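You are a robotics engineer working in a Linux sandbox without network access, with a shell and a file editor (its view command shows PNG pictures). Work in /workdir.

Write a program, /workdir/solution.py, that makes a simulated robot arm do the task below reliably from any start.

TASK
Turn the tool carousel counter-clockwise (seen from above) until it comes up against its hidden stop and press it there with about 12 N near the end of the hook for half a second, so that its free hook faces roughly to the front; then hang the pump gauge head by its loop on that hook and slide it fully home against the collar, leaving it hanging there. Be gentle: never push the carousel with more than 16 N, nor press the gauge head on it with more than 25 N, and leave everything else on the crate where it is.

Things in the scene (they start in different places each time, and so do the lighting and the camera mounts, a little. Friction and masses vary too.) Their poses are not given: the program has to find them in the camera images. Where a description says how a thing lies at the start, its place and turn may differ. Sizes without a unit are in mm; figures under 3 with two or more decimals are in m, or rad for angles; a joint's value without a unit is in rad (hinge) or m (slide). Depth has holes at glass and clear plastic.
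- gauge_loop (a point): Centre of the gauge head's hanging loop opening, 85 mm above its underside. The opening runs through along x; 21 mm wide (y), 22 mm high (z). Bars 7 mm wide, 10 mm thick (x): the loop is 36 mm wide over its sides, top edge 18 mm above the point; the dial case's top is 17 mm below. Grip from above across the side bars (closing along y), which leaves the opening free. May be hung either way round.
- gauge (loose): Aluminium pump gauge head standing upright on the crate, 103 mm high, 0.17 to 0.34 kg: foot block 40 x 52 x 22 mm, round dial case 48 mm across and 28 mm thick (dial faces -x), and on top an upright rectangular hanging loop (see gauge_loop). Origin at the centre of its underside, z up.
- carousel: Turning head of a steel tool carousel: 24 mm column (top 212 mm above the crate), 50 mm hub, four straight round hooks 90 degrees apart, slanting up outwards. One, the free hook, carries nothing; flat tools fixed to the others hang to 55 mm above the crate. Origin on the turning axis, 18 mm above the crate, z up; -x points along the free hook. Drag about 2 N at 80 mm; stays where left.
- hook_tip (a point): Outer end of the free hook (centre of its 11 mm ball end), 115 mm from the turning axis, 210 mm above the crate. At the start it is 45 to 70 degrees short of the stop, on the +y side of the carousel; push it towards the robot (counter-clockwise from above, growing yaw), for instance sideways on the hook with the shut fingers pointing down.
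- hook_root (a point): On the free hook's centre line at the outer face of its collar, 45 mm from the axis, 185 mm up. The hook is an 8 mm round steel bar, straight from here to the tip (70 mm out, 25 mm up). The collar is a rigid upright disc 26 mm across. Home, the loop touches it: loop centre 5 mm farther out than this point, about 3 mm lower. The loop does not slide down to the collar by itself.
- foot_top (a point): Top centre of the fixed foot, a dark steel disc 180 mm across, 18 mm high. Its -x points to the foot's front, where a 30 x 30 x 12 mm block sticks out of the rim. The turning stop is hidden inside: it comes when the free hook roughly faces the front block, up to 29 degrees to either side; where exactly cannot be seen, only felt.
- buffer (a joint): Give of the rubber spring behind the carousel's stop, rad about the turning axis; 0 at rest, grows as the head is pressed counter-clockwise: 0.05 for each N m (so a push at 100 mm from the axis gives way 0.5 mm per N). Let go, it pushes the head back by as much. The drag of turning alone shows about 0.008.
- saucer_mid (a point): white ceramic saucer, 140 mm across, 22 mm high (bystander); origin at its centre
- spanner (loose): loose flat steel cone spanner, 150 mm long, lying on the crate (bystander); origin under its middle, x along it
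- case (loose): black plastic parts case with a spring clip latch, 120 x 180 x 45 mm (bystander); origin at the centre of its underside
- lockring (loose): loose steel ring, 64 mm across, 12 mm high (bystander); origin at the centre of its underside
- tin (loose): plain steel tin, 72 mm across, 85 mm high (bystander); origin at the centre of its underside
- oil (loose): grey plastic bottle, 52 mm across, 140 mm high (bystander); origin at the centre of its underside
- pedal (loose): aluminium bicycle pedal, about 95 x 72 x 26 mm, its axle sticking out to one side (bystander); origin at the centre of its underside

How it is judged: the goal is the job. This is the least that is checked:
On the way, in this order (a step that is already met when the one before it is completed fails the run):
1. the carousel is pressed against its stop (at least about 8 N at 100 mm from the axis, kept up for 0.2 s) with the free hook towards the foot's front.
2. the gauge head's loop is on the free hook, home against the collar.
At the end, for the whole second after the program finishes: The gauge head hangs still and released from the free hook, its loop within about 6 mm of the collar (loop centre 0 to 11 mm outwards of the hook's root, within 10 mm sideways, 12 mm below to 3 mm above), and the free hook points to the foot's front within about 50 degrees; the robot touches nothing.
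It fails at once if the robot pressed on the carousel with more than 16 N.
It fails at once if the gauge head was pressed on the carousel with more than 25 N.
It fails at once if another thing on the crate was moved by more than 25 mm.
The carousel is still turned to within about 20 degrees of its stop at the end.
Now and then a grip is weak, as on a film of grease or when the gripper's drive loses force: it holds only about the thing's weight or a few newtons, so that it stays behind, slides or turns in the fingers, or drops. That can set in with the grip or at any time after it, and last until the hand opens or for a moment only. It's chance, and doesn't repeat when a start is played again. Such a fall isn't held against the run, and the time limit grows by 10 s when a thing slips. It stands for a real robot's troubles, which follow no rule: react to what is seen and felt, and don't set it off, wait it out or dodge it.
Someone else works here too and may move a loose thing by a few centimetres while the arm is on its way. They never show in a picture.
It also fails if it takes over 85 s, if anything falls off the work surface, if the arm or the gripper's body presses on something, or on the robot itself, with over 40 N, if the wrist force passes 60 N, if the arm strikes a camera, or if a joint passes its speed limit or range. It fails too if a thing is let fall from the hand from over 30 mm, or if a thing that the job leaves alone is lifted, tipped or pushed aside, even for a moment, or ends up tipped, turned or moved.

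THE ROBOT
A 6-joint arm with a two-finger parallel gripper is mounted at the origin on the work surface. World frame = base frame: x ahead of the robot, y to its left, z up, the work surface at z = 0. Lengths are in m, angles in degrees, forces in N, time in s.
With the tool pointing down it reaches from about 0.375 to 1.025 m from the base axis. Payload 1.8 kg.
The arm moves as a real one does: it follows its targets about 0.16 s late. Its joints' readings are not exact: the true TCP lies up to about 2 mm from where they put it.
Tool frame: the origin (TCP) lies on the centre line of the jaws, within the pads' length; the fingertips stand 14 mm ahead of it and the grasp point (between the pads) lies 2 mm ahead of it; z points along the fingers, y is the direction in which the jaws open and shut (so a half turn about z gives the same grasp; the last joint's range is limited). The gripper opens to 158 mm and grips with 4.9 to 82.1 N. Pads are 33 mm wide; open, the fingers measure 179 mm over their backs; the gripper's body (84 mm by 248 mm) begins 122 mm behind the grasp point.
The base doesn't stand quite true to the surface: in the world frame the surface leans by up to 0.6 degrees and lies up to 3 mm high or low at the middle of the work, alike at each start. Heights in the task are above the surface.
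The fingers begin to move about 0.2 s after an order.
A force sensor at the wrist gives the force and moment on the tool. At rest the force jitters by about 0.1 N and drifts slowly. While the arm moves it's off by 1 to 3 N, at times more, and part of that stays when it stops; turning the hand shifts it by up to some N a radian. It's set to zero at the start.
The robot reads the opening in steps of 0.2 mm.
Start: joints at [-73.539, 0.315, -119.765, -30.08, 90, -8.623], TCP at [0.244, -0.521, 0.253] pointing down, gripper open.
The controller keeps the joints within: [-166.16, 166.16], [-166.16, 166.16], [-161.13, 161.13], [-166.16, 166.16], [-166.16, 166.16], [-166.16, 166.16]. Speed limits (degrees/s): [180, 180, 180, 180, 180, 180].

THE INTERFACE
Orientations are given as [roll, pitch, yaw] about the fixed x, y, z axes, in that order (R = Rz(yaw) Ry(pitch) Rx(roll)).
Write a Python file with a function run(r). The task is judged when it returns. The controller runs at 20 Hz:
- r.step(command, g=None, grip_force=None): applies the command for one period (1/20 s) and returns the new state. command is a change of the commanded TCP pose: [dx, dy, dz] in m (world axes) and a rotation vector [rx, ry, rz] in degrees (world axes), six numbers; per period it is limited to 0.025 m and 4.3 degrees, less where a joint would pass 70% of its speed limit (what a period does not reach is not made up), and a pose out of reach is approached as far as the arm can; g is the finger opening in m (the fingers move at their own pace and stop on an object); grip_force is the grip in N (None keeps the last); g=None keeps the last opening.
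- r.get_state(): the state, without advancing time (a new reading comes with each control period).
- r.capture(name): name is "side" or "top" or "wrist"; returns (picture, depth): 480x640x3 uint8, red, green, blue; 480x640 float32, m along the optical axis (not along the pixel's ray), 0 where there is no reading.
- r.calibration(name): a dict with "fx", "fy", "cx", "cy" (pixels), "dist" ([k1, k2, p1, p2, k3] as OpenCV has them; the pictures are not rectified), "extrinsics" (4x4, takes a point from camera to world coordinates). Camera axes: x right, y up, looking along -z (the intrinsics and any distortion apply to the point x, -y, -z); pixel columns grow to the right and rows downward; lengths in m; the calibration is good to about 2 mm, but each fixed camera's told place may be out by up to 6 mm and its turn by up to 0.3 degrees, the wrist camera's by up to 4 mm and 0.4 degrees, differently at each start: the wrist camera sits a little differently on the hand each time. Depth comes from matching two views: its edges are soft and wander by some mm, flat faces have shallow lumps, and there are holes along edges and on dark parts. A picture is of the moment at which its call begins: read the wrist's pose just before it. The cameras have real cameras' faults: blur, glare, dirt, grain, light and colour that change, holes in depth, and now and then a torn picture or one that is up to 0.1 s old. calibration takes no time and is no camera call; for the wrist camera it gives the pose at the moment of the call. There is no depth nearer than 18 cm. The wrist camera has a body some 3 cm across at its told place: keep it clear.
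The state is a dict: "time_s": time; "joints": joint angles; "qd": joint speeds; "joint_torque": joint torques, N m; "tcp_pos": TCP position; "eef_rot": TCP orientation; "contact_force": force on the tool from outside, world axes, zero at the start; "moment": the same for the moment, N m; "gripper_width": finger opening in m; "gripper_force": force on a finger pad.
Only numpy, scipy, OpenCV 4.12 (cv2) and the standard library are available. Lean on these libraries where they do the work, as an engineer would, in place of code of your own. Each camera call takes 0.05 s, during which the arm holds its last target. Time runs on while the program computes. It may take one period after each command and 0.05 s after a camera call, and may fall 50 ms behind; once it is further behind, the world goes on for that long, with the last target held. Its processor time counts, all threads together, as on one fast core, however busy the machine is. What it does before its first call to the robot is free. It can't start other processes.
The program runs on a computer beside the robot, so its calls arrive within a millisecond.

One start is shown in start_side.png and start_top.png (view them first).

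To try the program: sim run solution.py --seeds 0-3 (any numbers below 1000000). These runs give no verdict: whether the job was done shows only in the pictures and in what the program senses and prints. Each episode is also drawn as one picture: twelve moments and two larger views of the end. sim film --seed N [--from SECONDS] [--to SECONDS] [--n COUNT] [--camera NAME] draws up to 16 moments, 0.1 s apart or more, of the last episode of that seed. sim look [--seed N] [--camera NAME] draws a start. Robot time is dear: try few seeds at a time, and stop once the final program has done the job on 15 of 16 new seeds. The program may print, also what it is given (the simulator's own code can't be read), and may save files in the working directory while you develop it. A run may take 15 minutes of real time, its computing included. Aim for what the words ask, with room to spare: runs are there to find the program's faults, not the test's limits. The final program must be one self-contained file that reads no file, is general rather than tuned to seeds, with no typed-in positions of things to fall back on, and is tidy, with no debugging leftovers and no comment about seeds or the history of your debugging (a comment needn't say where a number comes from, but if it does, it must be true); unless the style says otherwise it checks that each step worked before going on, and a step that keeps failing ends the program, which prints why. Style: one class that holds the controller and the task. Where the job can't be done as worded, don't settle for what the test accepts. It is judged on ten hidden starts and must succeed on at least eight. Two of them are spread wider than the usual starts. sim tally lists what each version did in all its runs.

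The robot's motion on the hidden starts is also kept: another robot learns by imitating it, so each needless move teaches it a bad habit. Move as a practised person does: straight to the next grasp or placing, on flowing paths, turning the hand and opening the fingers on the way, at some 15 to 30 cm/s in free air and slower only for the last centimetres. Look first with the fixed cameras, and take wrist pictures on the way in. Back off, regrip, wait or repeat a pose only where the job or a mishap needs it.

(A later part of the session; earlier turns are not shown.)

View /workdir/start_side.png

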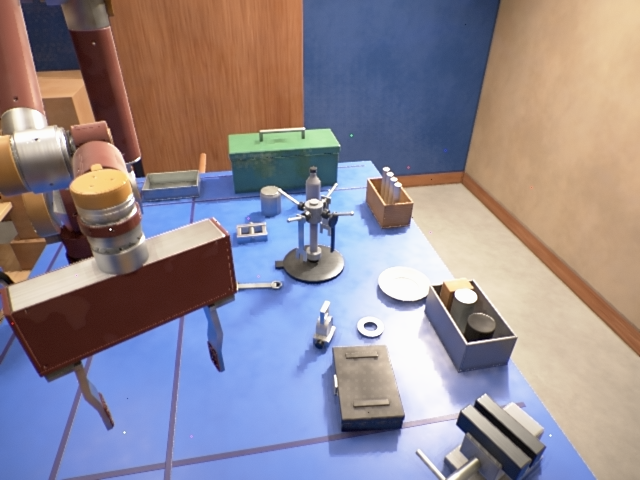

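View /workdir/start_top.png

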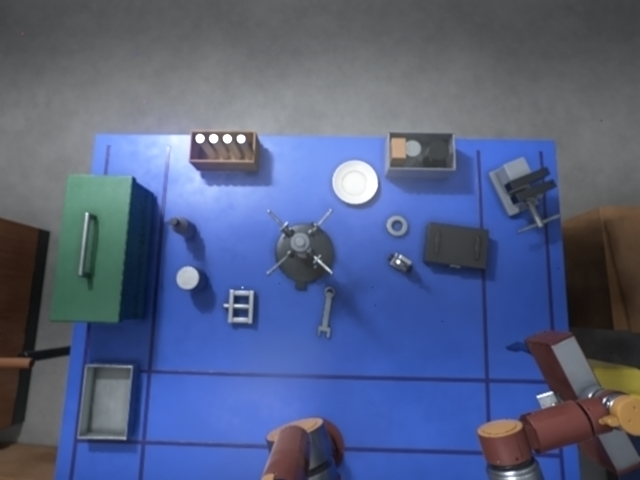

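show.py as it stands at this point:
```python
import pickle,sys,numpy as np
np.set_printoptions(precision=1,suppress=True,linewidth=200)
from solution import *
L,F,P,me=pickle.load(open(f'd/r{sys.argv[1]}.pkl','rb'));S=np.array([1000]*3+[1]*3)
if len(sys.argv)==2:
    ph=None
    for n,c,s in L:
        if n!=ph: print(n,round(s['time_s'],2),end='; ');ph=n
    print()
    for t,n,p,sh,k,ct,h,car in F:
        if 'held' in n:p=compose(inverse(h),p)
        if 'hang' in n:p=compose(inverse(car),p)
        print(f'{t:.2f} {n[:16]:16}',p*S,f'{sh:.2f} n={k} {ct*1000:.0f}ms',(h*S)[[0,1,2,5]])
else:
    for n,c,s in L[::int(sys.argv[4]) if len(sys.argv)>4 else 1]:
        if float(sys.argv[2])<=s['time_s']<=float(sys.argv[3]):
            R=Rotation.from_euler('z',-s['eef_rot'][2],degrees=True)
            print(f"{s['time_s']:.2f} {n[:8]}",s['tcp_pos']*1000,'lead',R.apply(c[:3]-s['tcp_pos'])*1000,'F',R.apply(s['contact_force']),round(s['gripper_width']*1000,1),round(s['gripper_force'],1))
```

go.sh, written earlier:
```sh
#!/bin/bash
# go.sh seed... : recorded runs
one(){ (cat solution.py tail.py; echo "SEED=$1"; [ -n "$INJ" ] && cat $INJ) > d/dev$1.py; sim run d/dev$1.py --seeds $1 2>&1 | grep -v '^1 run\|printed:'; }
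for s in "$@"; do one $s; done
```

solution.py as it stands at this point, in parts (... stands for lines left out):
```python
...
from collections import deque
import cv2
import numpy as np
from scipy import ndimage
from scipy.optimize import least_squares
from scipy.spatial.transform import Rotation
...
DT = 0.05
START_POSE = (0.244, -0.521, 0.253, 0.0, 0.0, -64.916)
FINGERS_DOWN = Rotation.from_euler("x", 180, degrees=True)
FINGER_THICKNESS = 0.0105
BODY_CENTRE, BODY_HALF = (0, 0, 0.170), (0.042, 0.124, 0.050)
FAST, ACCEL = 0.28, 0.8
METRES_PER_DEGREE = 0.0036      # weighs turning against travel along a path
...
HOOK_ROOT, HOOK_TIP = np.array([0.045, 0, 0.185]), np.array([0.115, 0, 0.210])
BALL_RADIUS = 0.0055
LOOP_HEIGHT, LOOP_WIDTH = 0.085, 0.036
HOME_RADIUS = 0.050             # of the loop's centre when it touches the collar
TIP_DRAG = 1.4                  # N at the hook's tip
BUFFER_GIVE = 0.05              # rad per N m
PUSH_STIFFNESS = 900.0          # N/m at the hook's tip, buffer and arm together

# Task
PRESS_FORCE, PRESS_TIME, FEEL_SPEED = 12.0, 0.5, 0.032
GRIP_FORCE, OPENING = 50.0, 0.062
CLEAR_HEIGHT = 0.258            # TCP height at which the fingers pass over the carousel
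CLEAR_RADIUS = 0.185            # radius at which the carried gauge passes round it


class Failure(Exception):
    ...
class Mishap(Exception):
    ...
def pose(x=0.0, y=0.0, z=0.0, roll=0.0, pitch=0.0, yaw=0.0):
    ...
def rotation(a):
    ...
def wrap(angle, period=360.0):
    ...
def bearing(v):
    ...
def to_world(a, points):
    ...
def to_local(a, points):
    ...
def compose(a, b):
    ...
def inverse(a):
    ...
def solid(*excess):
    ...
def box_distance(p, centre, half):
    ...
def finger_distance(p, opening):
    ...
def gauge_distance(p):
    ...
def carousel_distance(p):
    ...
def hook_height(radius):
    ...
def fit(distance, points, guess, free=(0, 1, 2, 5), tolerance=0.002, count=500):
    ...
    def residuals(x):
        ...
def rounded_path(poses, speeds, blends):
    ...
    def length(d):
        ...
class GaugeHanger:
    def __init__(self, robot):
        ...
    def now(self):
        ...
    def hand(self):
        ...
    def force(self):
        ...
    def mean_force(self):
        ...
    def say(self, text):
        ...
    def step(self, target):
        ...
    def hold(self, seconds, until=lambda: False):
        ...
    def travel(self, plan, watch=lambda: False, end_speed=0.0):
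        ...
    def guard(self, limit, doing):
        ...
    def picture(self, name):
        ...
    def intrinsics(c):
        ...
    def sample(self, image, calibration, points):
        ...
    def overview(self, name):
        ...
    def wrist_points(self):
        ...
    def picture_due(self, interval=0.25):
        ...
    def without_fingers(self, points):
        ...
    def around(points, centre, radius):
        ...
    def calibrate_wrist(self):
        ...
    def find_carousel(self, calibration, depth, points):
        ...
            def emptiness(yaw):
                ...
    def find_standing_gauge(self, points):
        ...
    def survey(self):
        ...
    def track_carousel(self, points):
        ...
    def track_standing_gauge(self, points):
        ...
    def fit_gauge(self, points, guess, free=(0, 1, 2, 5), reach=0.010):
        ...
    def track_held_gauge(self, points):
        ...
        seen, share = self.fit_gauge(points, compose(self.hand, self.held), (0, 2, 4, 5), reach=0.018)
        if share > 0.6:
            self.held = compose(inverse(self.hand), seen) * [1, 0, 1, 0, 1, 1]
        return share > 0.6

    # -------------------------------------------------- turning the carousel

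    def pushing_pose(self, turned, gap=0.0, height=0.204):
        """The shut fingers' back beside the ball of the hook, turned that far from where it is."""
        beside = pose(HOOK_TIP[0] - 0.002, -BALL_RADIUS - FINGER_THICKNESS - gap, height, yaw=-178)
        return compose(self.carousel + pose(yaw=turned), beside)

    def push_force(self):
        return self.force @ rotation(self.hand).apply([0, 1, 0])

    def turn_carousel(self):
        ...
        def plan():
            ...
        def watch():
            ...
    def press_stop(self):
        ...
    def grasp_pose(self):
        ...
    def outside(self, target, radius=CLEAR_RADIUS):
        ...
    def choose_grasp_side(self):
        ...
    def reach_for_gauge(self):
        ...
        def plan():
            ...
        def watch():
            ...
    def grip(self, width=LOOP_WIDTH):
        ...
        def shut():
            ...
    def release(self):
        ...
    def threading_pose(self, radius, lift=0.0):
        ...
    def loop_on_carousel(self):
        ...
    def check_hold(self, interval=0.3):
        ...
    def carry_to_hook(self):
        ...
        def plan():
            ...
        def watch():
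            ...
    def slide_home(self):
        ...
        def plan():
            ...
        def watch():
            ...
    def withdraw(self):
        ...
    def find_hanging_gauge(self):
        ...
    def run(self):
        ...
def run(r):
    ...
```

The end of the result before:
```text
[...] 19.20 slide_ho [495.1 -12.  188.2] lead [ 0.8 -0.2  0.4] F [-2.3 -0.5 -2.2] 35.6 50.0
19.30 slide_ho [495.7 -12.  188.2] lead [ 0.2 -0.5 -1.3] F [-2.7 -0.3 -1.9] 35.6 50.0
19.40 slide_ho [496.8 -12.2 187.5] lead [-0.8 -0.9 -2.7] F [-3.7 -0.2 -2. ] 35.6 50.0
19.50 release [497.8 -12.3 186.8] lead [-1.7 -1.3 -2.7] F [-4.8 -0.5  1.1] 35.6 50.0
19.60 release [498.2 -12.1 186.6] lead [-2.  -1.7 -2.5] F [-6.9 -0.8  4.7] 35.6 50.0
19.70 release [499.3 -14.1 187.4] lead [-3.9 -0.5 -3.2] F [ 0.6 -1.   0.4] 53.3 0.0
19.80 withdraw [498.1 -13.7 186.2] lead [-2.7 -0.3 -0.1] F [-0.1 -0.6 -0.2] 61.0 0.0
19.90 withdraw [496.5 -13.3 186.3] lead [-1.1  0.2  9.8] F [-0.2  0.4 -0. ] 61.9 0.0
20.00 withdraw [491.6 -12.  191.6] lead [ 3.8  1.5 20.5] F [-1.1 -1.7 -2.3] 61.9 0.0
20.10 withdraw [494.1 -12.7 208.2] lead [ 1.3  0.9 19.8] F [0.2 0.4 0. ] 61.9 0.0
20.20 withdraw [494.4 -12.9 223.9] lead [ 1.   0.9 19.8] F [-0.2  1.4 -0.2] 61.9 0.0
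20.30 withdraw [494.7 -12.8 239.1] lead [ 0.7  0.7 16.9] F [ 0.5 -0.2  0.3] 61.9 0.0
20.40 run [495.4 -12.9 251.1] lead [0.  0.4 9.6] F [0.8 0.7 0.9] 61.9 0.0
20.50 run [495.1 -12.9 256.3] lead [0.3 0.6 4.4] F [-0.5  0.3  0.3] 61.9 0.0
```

```bash
cd /workdir; cat > inj_look.py <<'E'
def INJECT(m,ph,g,f):
    if (ph=='press_stop' or (ph=='turn_carousel' and m.hand[2]<.215)) and m.picture_due(.3):
        P=m.wrist_points();c=m.carousel.copy();c[5]=m.hand[5]+176
        p=m.without_fingers(m.around(P[P[:,2]>.18],c[:2],.135));p=p[carousel_distance(to_local(c,p))<.016]
        o,sh=_fit(carousel_distance,p,c);q=to_local(m.hand,P);q=q[(abs(q[:,0]-.016)<.005)&(abs(q[:,1])<.03)&(q[:,2]>.012)&(q[:,2]<.03)]
        print(round(m.now,2),np.round(o[:3]*1000,1),round(o[5],1),'ball in hand',np.round(to_local(m.hand,to_world(o,HOOK_TIP))*1000,1),'fingers',np.round(np.percentile(q[:,1],[2,98])*1000,1),'F',round(m.push_force(),1),round(2*m.state['gripper_force'],1))
    return g,f
def _stop(s): s.hold(1); INJECT(s,'press_stop',0,0); raise Failure('end')
GaugeHanger.reach_for_gauge=_stop
E
INJ=inj_look.py ./go.sh 2; python3 - <<'E'
import pickle,cv2,numpy as np
n=pickle.load(open('d/r2.pkl','rb'))[2]
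cv2.imwrite('d/f.png',np.hstack([cv2.resize(pickle.load(open(f'd/p2/{i}.pkl','rb'))[3][40:340,220:420,::-1],None,fx=2.5,fy=2.5) for i in (10,n-4,n-1)]))
E
```

View /workdir/d/f.png

```text
seed 2: ran (14.37 s, 0.07 s of it while the program computed)
  peaks (forces smoothed over 0.04 s; joint_speed as a share of its limit): {'wrist_N': 15.23, 'joint_speed': 0.3}
    3.4 [535.6 -36.3   2.6] 87.1 ball in hand [ -2.9 -19.    8.3] fingers [-10.    9.7] F -0.7 0.0
    3.7 [535.7 -36.3   2.6] 91.9 ball in hand [ -2.4 -13.3   6.8] fingers [-10.2   9.6] F 1.5 1.5
    4.0 [535.6 -36.4   2.7] 98.4 ball in hand [ -2.2 -14.2   6.7] fingers [-11.    9.7] F 2.4 1.5
    4.3 [535.9 -36.4   2.7] 104.0 ball in hand [ -1.2 -13.6   6.4] fingers [-10.7   9.7] F 2.1 1.4
    4.6 [536.1 -36.7   2.7] 109.6 ball in hand [  1.  -14.1   5.7] fingers [-11.    9.9] F 1.7 1.4
    4.9 [536.1 -36.8   2.7] 114.8 ball in hand [  1.2 -14.    5. ] fingers [-10.5   9.7] F 1.2 1.4
    5.2 [536.3 -36.4   2.7] 120.3 ball in hand [  0.4 -13.8   4.3] fingers [-9.8  9.8] F 1.7 1.4
    5.5 [536.3 -36.4   2.7] 125.5 ball in hand [  0.2 -13.9   4.8] fingers [-10.9  10. ] F 0.8 1.6
    5.8 [536.3 -36.8   2.7] 130.4 ball in hand [ -0.6 -14.1   6.6] fingers [-10.1   9.7] F 1.9 1.6
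    6.1 [536.4 -36.6   2.9] 134.4 ball in hand [ -1.  -14.    7.1] fingers [-10.5   9.8] F 1.4 1.6
    6.4 [536.6 -36.7   2.9] 138.0 ball in hand [ -0.8 -13.6   7.1] fingers [-10.7   9.8] F 0.9 1.5
    6.7 [536.7 -36.5   2.7] 141.8 ball in hand [ -0.9 -13.9   6.9] fingers [-10.5   9.6] F 2.3 1.5
    7.0 [536.7 -36.6   2.9] 145.4 ball in hand [ -0.8 -14.    7.1] fingers [-10.5   9.8] F 2.0 1.5
    7.3 [536.8 -36.7   2.8] 148.9 ball in hand [ -0.6 -14.1   7. ] fingers [-11.1   9.7] F 1.7 1.5
    7.6 [536.9 -36.3   2.9] 150.7 ball in hand [ -0.4 -10.6   7.1] fingers [-10.6   9.7] F 3.0 3.1
    7.9 [537.1 -36.2   2.9] 151.9 ball in hand [ 0.2 -7.1  7.1] fingers [-10.6   9.8] F 4.3 5.3
    8.2 [536.7 -36.3   2.8] 152.6 ball in hand [ 0.4 -4.7  7. ] fingers [-8.8  9.8] F 6.8 6.9
    8.5 [536.8 -36.3   2.8] 153.3 ball in hand [ 0.9 -3.   7. ] fingers [-9.5  9.6] F 7.7 8.0
    8.8 [536.8 -36.3   2.9] 153.7 ball in hand [ 1.3 -1.4  7. ] fingers [-9.6  9.6] F 8.9 8.9
    9.1 [536.8 -36.4   2.8] 154.0 ball in hand [ 1.6 -0.3  6.9] fingers [-9.6  9.9] F 9.6 9.6
    9.4 [537.  -36.6   2.8] 154.2 ball in hand [2.1 0.7 6.9] fingers [-9.5  9.8] F 10.5 10.1
    9.7 [536.9 -36.3   2.9] 154.6 ball in hand [2.  1.3 6.9] fingers [-10.1   9.9] F 10.5 10.5
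    10.0 [536.8 -36.3   2.9] 154.6 ball in hand [2.2 2.2 6.9] fingers [-9.5  9.6] F 11.1 10.9
    10.3 [536.9 -36.5   2.8] 154.8 ball in hand [2.5 2.4 6.8] fingers [-8.9  9.8] F 11.1 11.1
    10.6 [537.1 -36.3   2.8] 154.9 ball in hand [2.7 3.  6.8] fingers [-9.4  9.7] F 11.5 11.4
    10.9 [537.1 -36.4   2.8] 155.1 ball in hand [2.7 2.8 6.8] fingers [-9.6  9.8] F 11.6 11.5
    11.2 [537.2 -36.5   2.8] 155.2 ball in hand [2.9 2.9 6.7] fingers [-9.6  9.8] F 11.9 11.6
     11.3 s: pressed the stop with 11.4 N after turning 74 degrees
    11.5 [537.  -36.6   2.9] 155.2 ball in hand [2.7 2.9 6.9] fingers [-10.2   9.6] F 11.8 11.7
    11.8 [536.9 -36.4   2.8] 154.1 ball in hand [ 4.1 -1.5  8.5] fingers [-9.7  9.8] F 7.8 8.6
    12.95 [536.8 -36.4   2.9] 152.5 ball in hand [ 3.9 -7.3  9.1] fingers [-10.1   9.5] F 4.9 5.1
    Stopped: end
seed 2 drawn, picture: /workdir/pics/film_14_2.png
```

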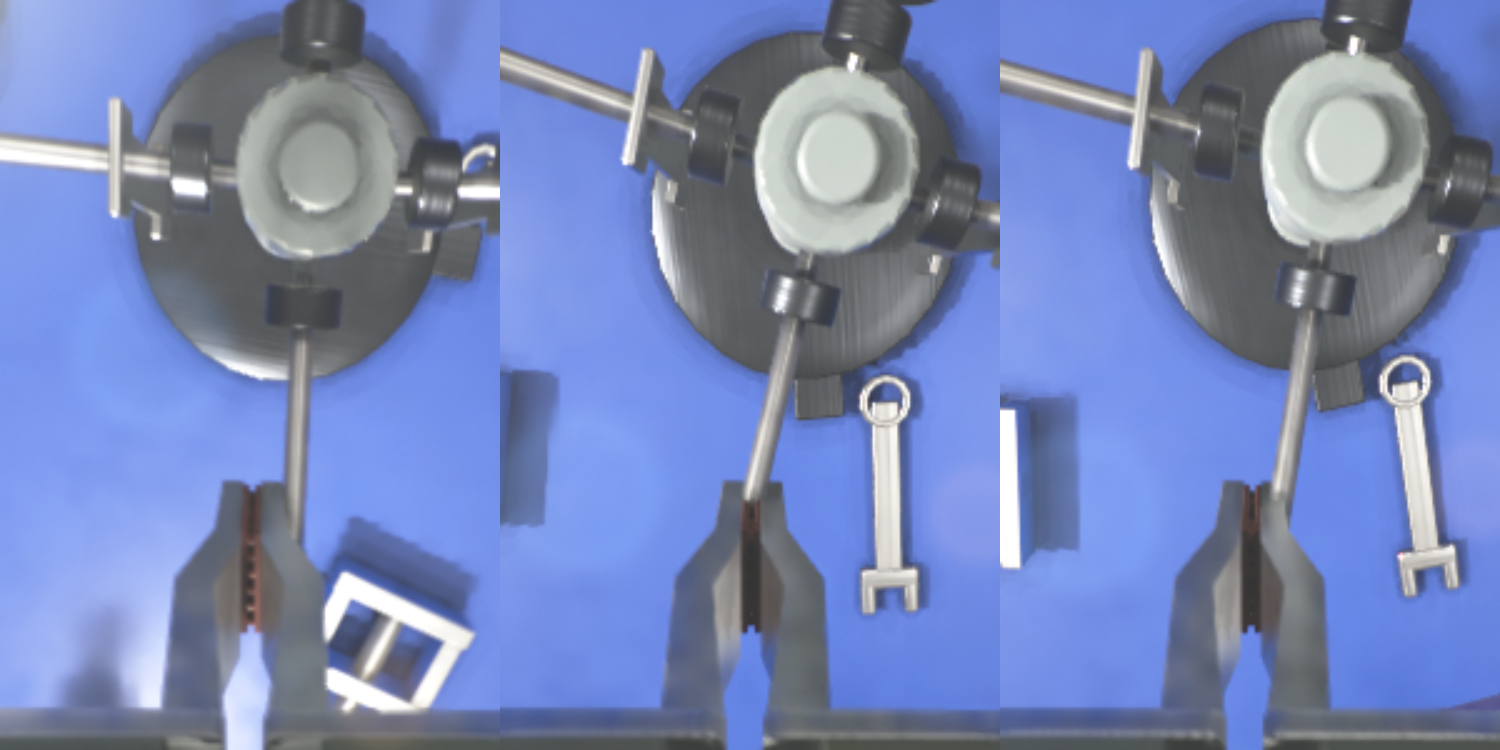

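```bash
cd /workdir; python3 - <<'E'
import pickle,numpy as np
L=pickle.load(open('d/r2.pkl','rb'))[0]
f=[(np.linalg.norm(s['contact_force']),s['time_s'],s['contact_force']) for n,c,s in L];print(sorted(f,key=lambda x:-x[0])[:4])
s=open('solution.py').read()
s=s.replace('''fingers' back beside''','''fingers' edge beside''')
s=s.replace("pose(HOOK_TIP[0] - 0.002, -BALL_RADIUS - FINGER_THICKNESS - gap, height, yaw=-178)","pose(PUSH_RADIUS, -0.004 - 0.0165 - gap, height, yaw=-90)")
s=s.replace("gap=0.0, height=0.204","gap=0.0, height=0.200")
s=s.replace("rotation(self.hand).apply([0, 1, 0])","rotation(self.hand).apply([1, 0, 0])")
s=s.replace("# Task\n","# Task\nPUSH_RADIUS = 0.096\n").replace("0.5, 0.032","0.5, 0.025")
open('solution.py','w').write(s)
E
sed -i 's/+176/+89/' inj_look.py; INJ=inj_look.py ./go.sh 2; python3 - <<'E'
import pickle,cv2,numpy as np
n=pickle.load(open('d/r2.pkl','rb'))[2]
cv2.imwrite('d/f.png',np.hstack([cv2.resize(pickle.load(open(f'd/p2/{i}.pkl','rb'))[3][140:340,260:540,::-1],None,fx=2.,fy=2.) for i in (10,n-4,n-1)]))
E
python3 show.py 2 7 13 2
```

View /workdir/d/f.png

```text
[(np.float64(16.083453850040488), 11.6, array([10.1058083 ,  9.45478098, -8.19495228])), (np.float64(13.666968394091368), 11.65, array([ 8.76320562,  8.3994118 , -6.28029727])), (np.float64(13.596204631053025), 11.5, array([ 7.33441349, 10.65645626, -4.18367052])), (np.float64(13.509120740682862), 10.7, array([ 7.32377957, 10.79861514, -3.49978671]))]
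seed 2: ran (15.31 s, 0.06 s of it while the program computed)
  peaks (forces smoothed over 0.04 s; joint_speed as a share of its limit): {'wrist_N': 12.11, 'joint_speed': 0.22}
    3.4 [535.8 -36.    3. ] 87.2 ball in hand [-24.5  19.2  12.2] fingers [-10.1   9.7] F -0.6 0.0
    3.7 [536.1 -36.    3.1] 91.5 ball in hand [-17.1  19.2  10.9] fingers [-9.6  9.6] F 1.6 1.6
    4.0 [535.9 -35.9   3.1] 97.6 ball in hand [-17.1  19.3  10.9] fingers [-9.5  9.8] F 2.5 1.7
    4.3 [536.1 -36.2   3.2] 103.9 ball in hand [-17.7  18.5  10.7] fingers [-9.3  9.8] F 2.3 1.6
    4.6 [536.1 -36.1   3.1] 109.5 ball in hand [-17.5  17.3  10.2] fingers [-9.6  9.9] F 1.8 1.6
    4.9 [536.1 -36.3   3.2] 114.8 ball in hand [-17.6  15.6   9.8] fingers [-9.7  9.7] F 1.2 1.6
    5.2 [536.3 -36.4   3.3] 120.3 ball in hand [-17.6  15.8   9.5] fingers [-8.7  9.8] F 1.8 1.6
    5.5 [536.4 -36.3   3.3] 124.6 ball in hand [-17.2  16.7   9. ] fingers [-9.7 10. ] F 0.8 1.6
    5.8 [536.3 -36.1   3.2] 129.2 ball in hand [-17.2  17.9  10.5] fingers [-9.6  9.7] F 2.0 1.6
    6.1 [536.5 -36.2   3.2] 132.8 ball in hand [-17.5  18.1  10.9] fingers [-9.6  9.8] F 1.6 1.6
    6.4 [536.4 -36.3   3.2] 136.1 ball in hand [-17.9  18.   11. ] fingers [-9.7  9.8] F 1.1 1.6
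    6.7 [536.4 -36.3   3.3] 139.2 ball in hand [-17.8  18.   11.1] fingers [-9.6  9.6] F 2.3 1.6
    7.0 [536.6 -36.3   3.3] 142.2 ball in hand [-17.6  17.9  11. ] fingers [-9.7  9.8] F 2.1 1.6
    7.3 [536.5 -36.3   3.2] 145.3 ball in hand [-17.6  17.9  11. ] fingers [-9.5  9.7] F 1.8 1.6
    7.6 [536.8 -36.3   3.3] 148.4 ball in hand [-17.6  17.7  11.1] fingers [-9.7  9.8] F 1.7 1.6
    7.9 [536.6 -36.3   3.1] 150.6 ball in hand [-16.1  17.7  10.9] fingers [-9.5  9.9] F 1.6 2.6
    8.2 [536.6 -36.3   3.3] 151.3 ball in hand [-12.3  17.3  11. ] fingers [-8.9  9.8] F 4.5 4.6
    8.5 [536.7 -36.3   3.3] 152.2 ball in hand [-9.3 16.9 10.9] fingers [-9.5  9.6] F 6.1 6.5
    8.8 [536.8 -36.2   3.2] 152.9 ball in hand [-7.2 16.5 10.9] fingers [-9.6  9.6] F 7.7 7.9
    9.1 [536.8 -36.2   3.2] 152.9 ball in hand [-4.2 16.  10.8] fingers [-9.6  9.9] F 3.6 12.6
    9.4 [536.7 -36.3   3.2] 153.4 ball in hand [-2.8 15.7 10.7] fingers [-9.5  9.8] F 9.5 9.3
    9.7 [537.  -36.3   3.2] 153.8 ball in hand [-1.7 15.2 10.6] fingers [-10.1   9.9] F 9.6 9.9
    10.0 [536.7 -36.3   3.2] 154.1 ball in hand [-0.8 15.3 10.6] fingers [-9.5  9.6] F 10.4 10.5
    10.3 [536.5 -36.2   3.2] 154.2 ball in hand [ 0.  15.3 10.5] fingers [-8.9  9.8] F 10.6 10.9
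    10.6 [536.9 -36.3   3.3] 154.4 ball in hand [ 0.6 14.8 10.6] fingers [-9.4  9.7] F 11.2 11.2
    10.9 [536.5 -36.3   3.1] 154.3 ball in hand [ 1.4 14.9 10.4] fingers [-9.6  9.8] F 11.3 11.5
    11.2 [536.7 -36.3   3.3] 154.3 ball in hand [ 2.  14.6 10.6] fingers [-9.6  9.8] F 11.6 11.7
    11.5 [536.8 -36.2   3.2] 154.5 ball in hand [ 2.1 14.5 10.4] fingers [-10.2   9.6] F 11.5 11.8
    11.8 [536.7 -36.3   3.2] 154.6 ball in hand [ 2.3 14.5 10.5] fingers [-9.7  9.8] F 11.8 12.0
    12.1 [536.7 -36.3   3.1] 154.8 ball in hand [ 2.1 14.6 10.4] fingers [-9.5  9.6] F 12.0 12.1
     12.3 s: pressed the stop with 11.5 N after turning 75 degrees
    12.4 [536.7 -36.3   3.1] 154.8 ball in hand [ 2.2 14.5 10.4] fingers [-9.6  9.7] F 12.0 12.2
    12.7 [536.8 -36.4   3.3] 154.5 ball in hand [-0.7 13.5 11.2] fingers [-9.5  9.6] F 9.6 10.9
    13.9 [536.7 -36.3   3.3] 152.4 ball in hand [-9.6 13.1 12.5] fingers [-9.4  9.7] F 5.1 5.7
    Stopped: end
seed 2 drawn, picture: /workdir/pics/film_15_2.png
7.00 press_st [470.5  37.7 202.2] lead [-2.   0.1  0.5] F [2.1 0.4 1.3] 0.5 0.8
7.15 press_st [468.5  35.9 202.2] lead [-1.5 -0.   0.5] F [2.3 0.4 1.7] 0.5 0.8
7.25 press_st [467.3  34.7 202.2] lead [-1.9  0.1  0.5] F [1.4 1.  1.7] 0.5 0.8
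7.40 press_st [465.2  32.6 202.2] lead [-1.1 -0.1  0.5] F [1.3 1.2 1.1] 0.5 0.8
7.50 press_st [464.2  31.6 202.2] lead [-1.7  0.1  0.5] F [1.9 0.7 1.2] 0.5 0.8
7.60 press_st [462.9  30.2 202.2] lead [-2.   0.1  0.5] F [1.7 0.5 2. ] 0.5 0.8
7.75 press_st [461.1  28.2 202.2] lead [-1.5 -0.   0.5] F [1.9 1.  0.7] 0.5 0.8
7.85 press_st [460.1  27.1 202.3] lead [-2.1  0.1  0.4] F [1.1 1.1 1. ] 0.5 1.0
8.00 press_st [458.4  25.2 202.3] lead [-1.8 -0.2  0.4] F [3.1 0.4 1.1] 0.5 1.6
8.10 press_st [457.6  24.3 202.3] lead [-2.7 -0.1  0.4] F [ 4.2 -0.5  1.5] 0.5 1.9
8.20 press_st [456.5  23.1 202.3] lead [-3.1 -0.1  0.4] F [ 4.5 -0.4  0.3] 0.5 2.3
8.35 press_st [455.1  21.3 202.3] lead [-2.7 -0.2  0.3] F [ 6.1 -0.5 -0.3] 0.5 2.8
8.45 press_st [454.4  20.3 202.4] lead [-2.9 -0.2  0.3] F [ 5.8 -1.7 -0.7] 0.5 3.1
8.60 press_st [453.4  19.  202.4] lead [-2.7 -0.3  0.3] F [ 6.9 -1.5 -1.4] 0.5 3.5
8.70 press_st [452.9  18.3 202.4] lead [-3.4 -0.2  0.3] F [ 7.4 -1.7 -1.1] 0.5 3.7
8.80 press_st [452.3  17.5 202.4] lead [-3.5 -0.3  0.3] F [ 7.8 -1.7 -0.8] 0.5 3.9
8.95 press_st [451.6  16.7 202.4] lead [-3.5 -0.3  0.3] F [ 8.3 -1.6 -1.6] 0.5 4.2
9.05 press_st [451.3  16.1 202.4] lead [-3.7 -0.3  0.2] F [ 8.3 -1.9 -1.2] 0.5 4.3
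9.20 press_st [450.6  14.9 202.6] lead [-3.3 -0.3  0.1] F [ 8.4 -1.6 -1.2] 0.5 4.2
9.30 press_st [450.2  14.4 202.6] lead [-4.6 -0.1  0.1] F [ 9.  -1.9 -0.6] 0.5 4.5
9.40 press_st [449.8  13.6 202.6] lead [-4.  -0.3  0.1] F [ 9.5 -1.6 -0.3] 0.5 4.6
9.55 press_st [449.4  13.  202.6] lead [-4.  -0.3  0.1] F [ 9.7 -1.9 -0.7] 0.5 4.8
9.65 press_st [449.2  12.5 202.6] lead [-4.3 -0.2  0.1] F [ 9.3 -2.2 -0.2] 0.5 4.9
9.80 press_st [448.7  11.8 202.6] lead [-4.2 -0.2  0.1] F [ 9.7 -2.  -0.5] 0.5 5.1
9.90 press_st [448.5  11.5 202.7] lead [-4.4 -0.2  0. ] F [10.1 -1.8 -0.4] 0.5 5.1
10.00 press_st [448.3  11.2 202.7] lead [-4.5 -0.2  0. ] F [10.4 -1.6 -0.1] 0.5 5.2
10.15 press_st [448.1  10.7 202.7] lead [-4.5 -0.2  0. ] F [10.6 -1.9 -0.6] 0.5 5.3
10.25 press_st [447.9  10.5 202.7] lead [-4.6 -0.2  0. ] F [10.3 -2.1 -0.4] 0.5 5.4
10.40 press_st [447.7  10.  202.7] lead [-4.6 -0.2  0. ] F [10.8 -1.8 -0.5] 0.5 5.5
10.50 press_st [447.6   9.8 202.7] lead [-4.8 -0.1 -0. ] F [11.  -1.9 -0.2] 0.5 5.6
10.60 press_st [447.5   9.6 202.7] lead [-4.8 -0.1 -0. ] F [11.2 -2.  -0.4] 0.5 5.6
10.75 press_st [447.3   9.4 202.7] lead [-4.8 -0.1 -0. ] F [11.5 -2.3 -0.5] 0.5 5.7
10.85 press_st [447.3   9.2 202.7] lead [-4.8 -0.1 -0. ] F [11.2 -2.2 -0.3] 0.5 5.7
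11.00 press_st [447.1   9.  202.7] lead [-4.8 -0.1 -0. ] F [11.4 -2.3 -0.4] 0.5 5.8
11.10 press_st [447.1   8.9 202.7] lead [-4.9 -0.1 -0. ] F [11.5 -1.9 -0.3] 0.5 5.8
11.20 press_st [447.    8.7 202.7] lead [-4.9 -0.1 -0. ] F [11.6 -2.3 -0. ] 0.5 5.8
11.35 press_st [446.9   8.6 202.7] lead [-5.  -0.1 -0. ] F [11.5 -2.2 -0.3] 0.5 5.9
11.45 press_st [446.9   8.5 202.7] lead [-5.1 -0.1 -0. ] F [11.6 -2.3 -0.1] 0.5 5.9
11.60 press_st [446.8   8.3 202.7] lead [-5.1 -0.1 -0. ] F [11.6 -2.2 -0.3] 0.5 5.9
11.70 press_st [446.7   8.2 202.7] lead [-5.2 -0.1 -0. ] F [11.9 -2.3 -0.3] 0.5 6.0
11.80 press_st [446.7   8.1 202.7] lead [-5.2 -0.1 -0. ] F [11.8 -2.2 -0.1] 0.5 6.0
11.95 press_st [446.6   8.  202.7] lead [-5.1 -0.1 -0. ] F [11.8 -2.5  0.1] 0.5 6.0
12.05 press_st [446.6   8.  202.7] lead [-5.2 -0.1 -0. ] F [11.9 -2.6 -0.1] 0.5 6.0
12.20 press_st [446.5   7.8 202.7] lead [-5.2 -0.1 -0. ] F [11.9 -2.5 -0.2] 0.5 6.1
12.30 press_st [446.5   7.8 202.7] lead [-5.2 -0.1 -0. ] F [12.  -2.5 -0.2] 0.5 6.1
12.40 press_st [446.5   7.7 202.7] lead [-5.2 -0.  -0. ] F [12.  -2.5 -0.1] 0.5 6.1
12.55 press_st [446.4   7.7 202.7] lead [-0.7 -0.9 -0. ] F [11.5 -3.  -0.9] 0.5 6.1
12.65 press_st [446.4   9.2 202.6] lead [ 2.7 -2.2  0.1] F [10.6 -3.5 -1. ] 0.5 5.8
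12.80 press_st [447.2  14.6 201.4] lead [ 3.7 -3.5  1.3] F [10.4 -2.9 -0. ] 0.5 4.6
12.90 press_st [448.4  17.1 201.3] lead [ 6.3 -3.5  1.4] F [ 7.3 -2.3 -0.7] 0.5 3.8
13.00 _stop [449.5  20.4 201. ] lead [ 5.3 -3.5  1.7] F [ 6.2 -2.9 -0.8] 0.5 3.2
```

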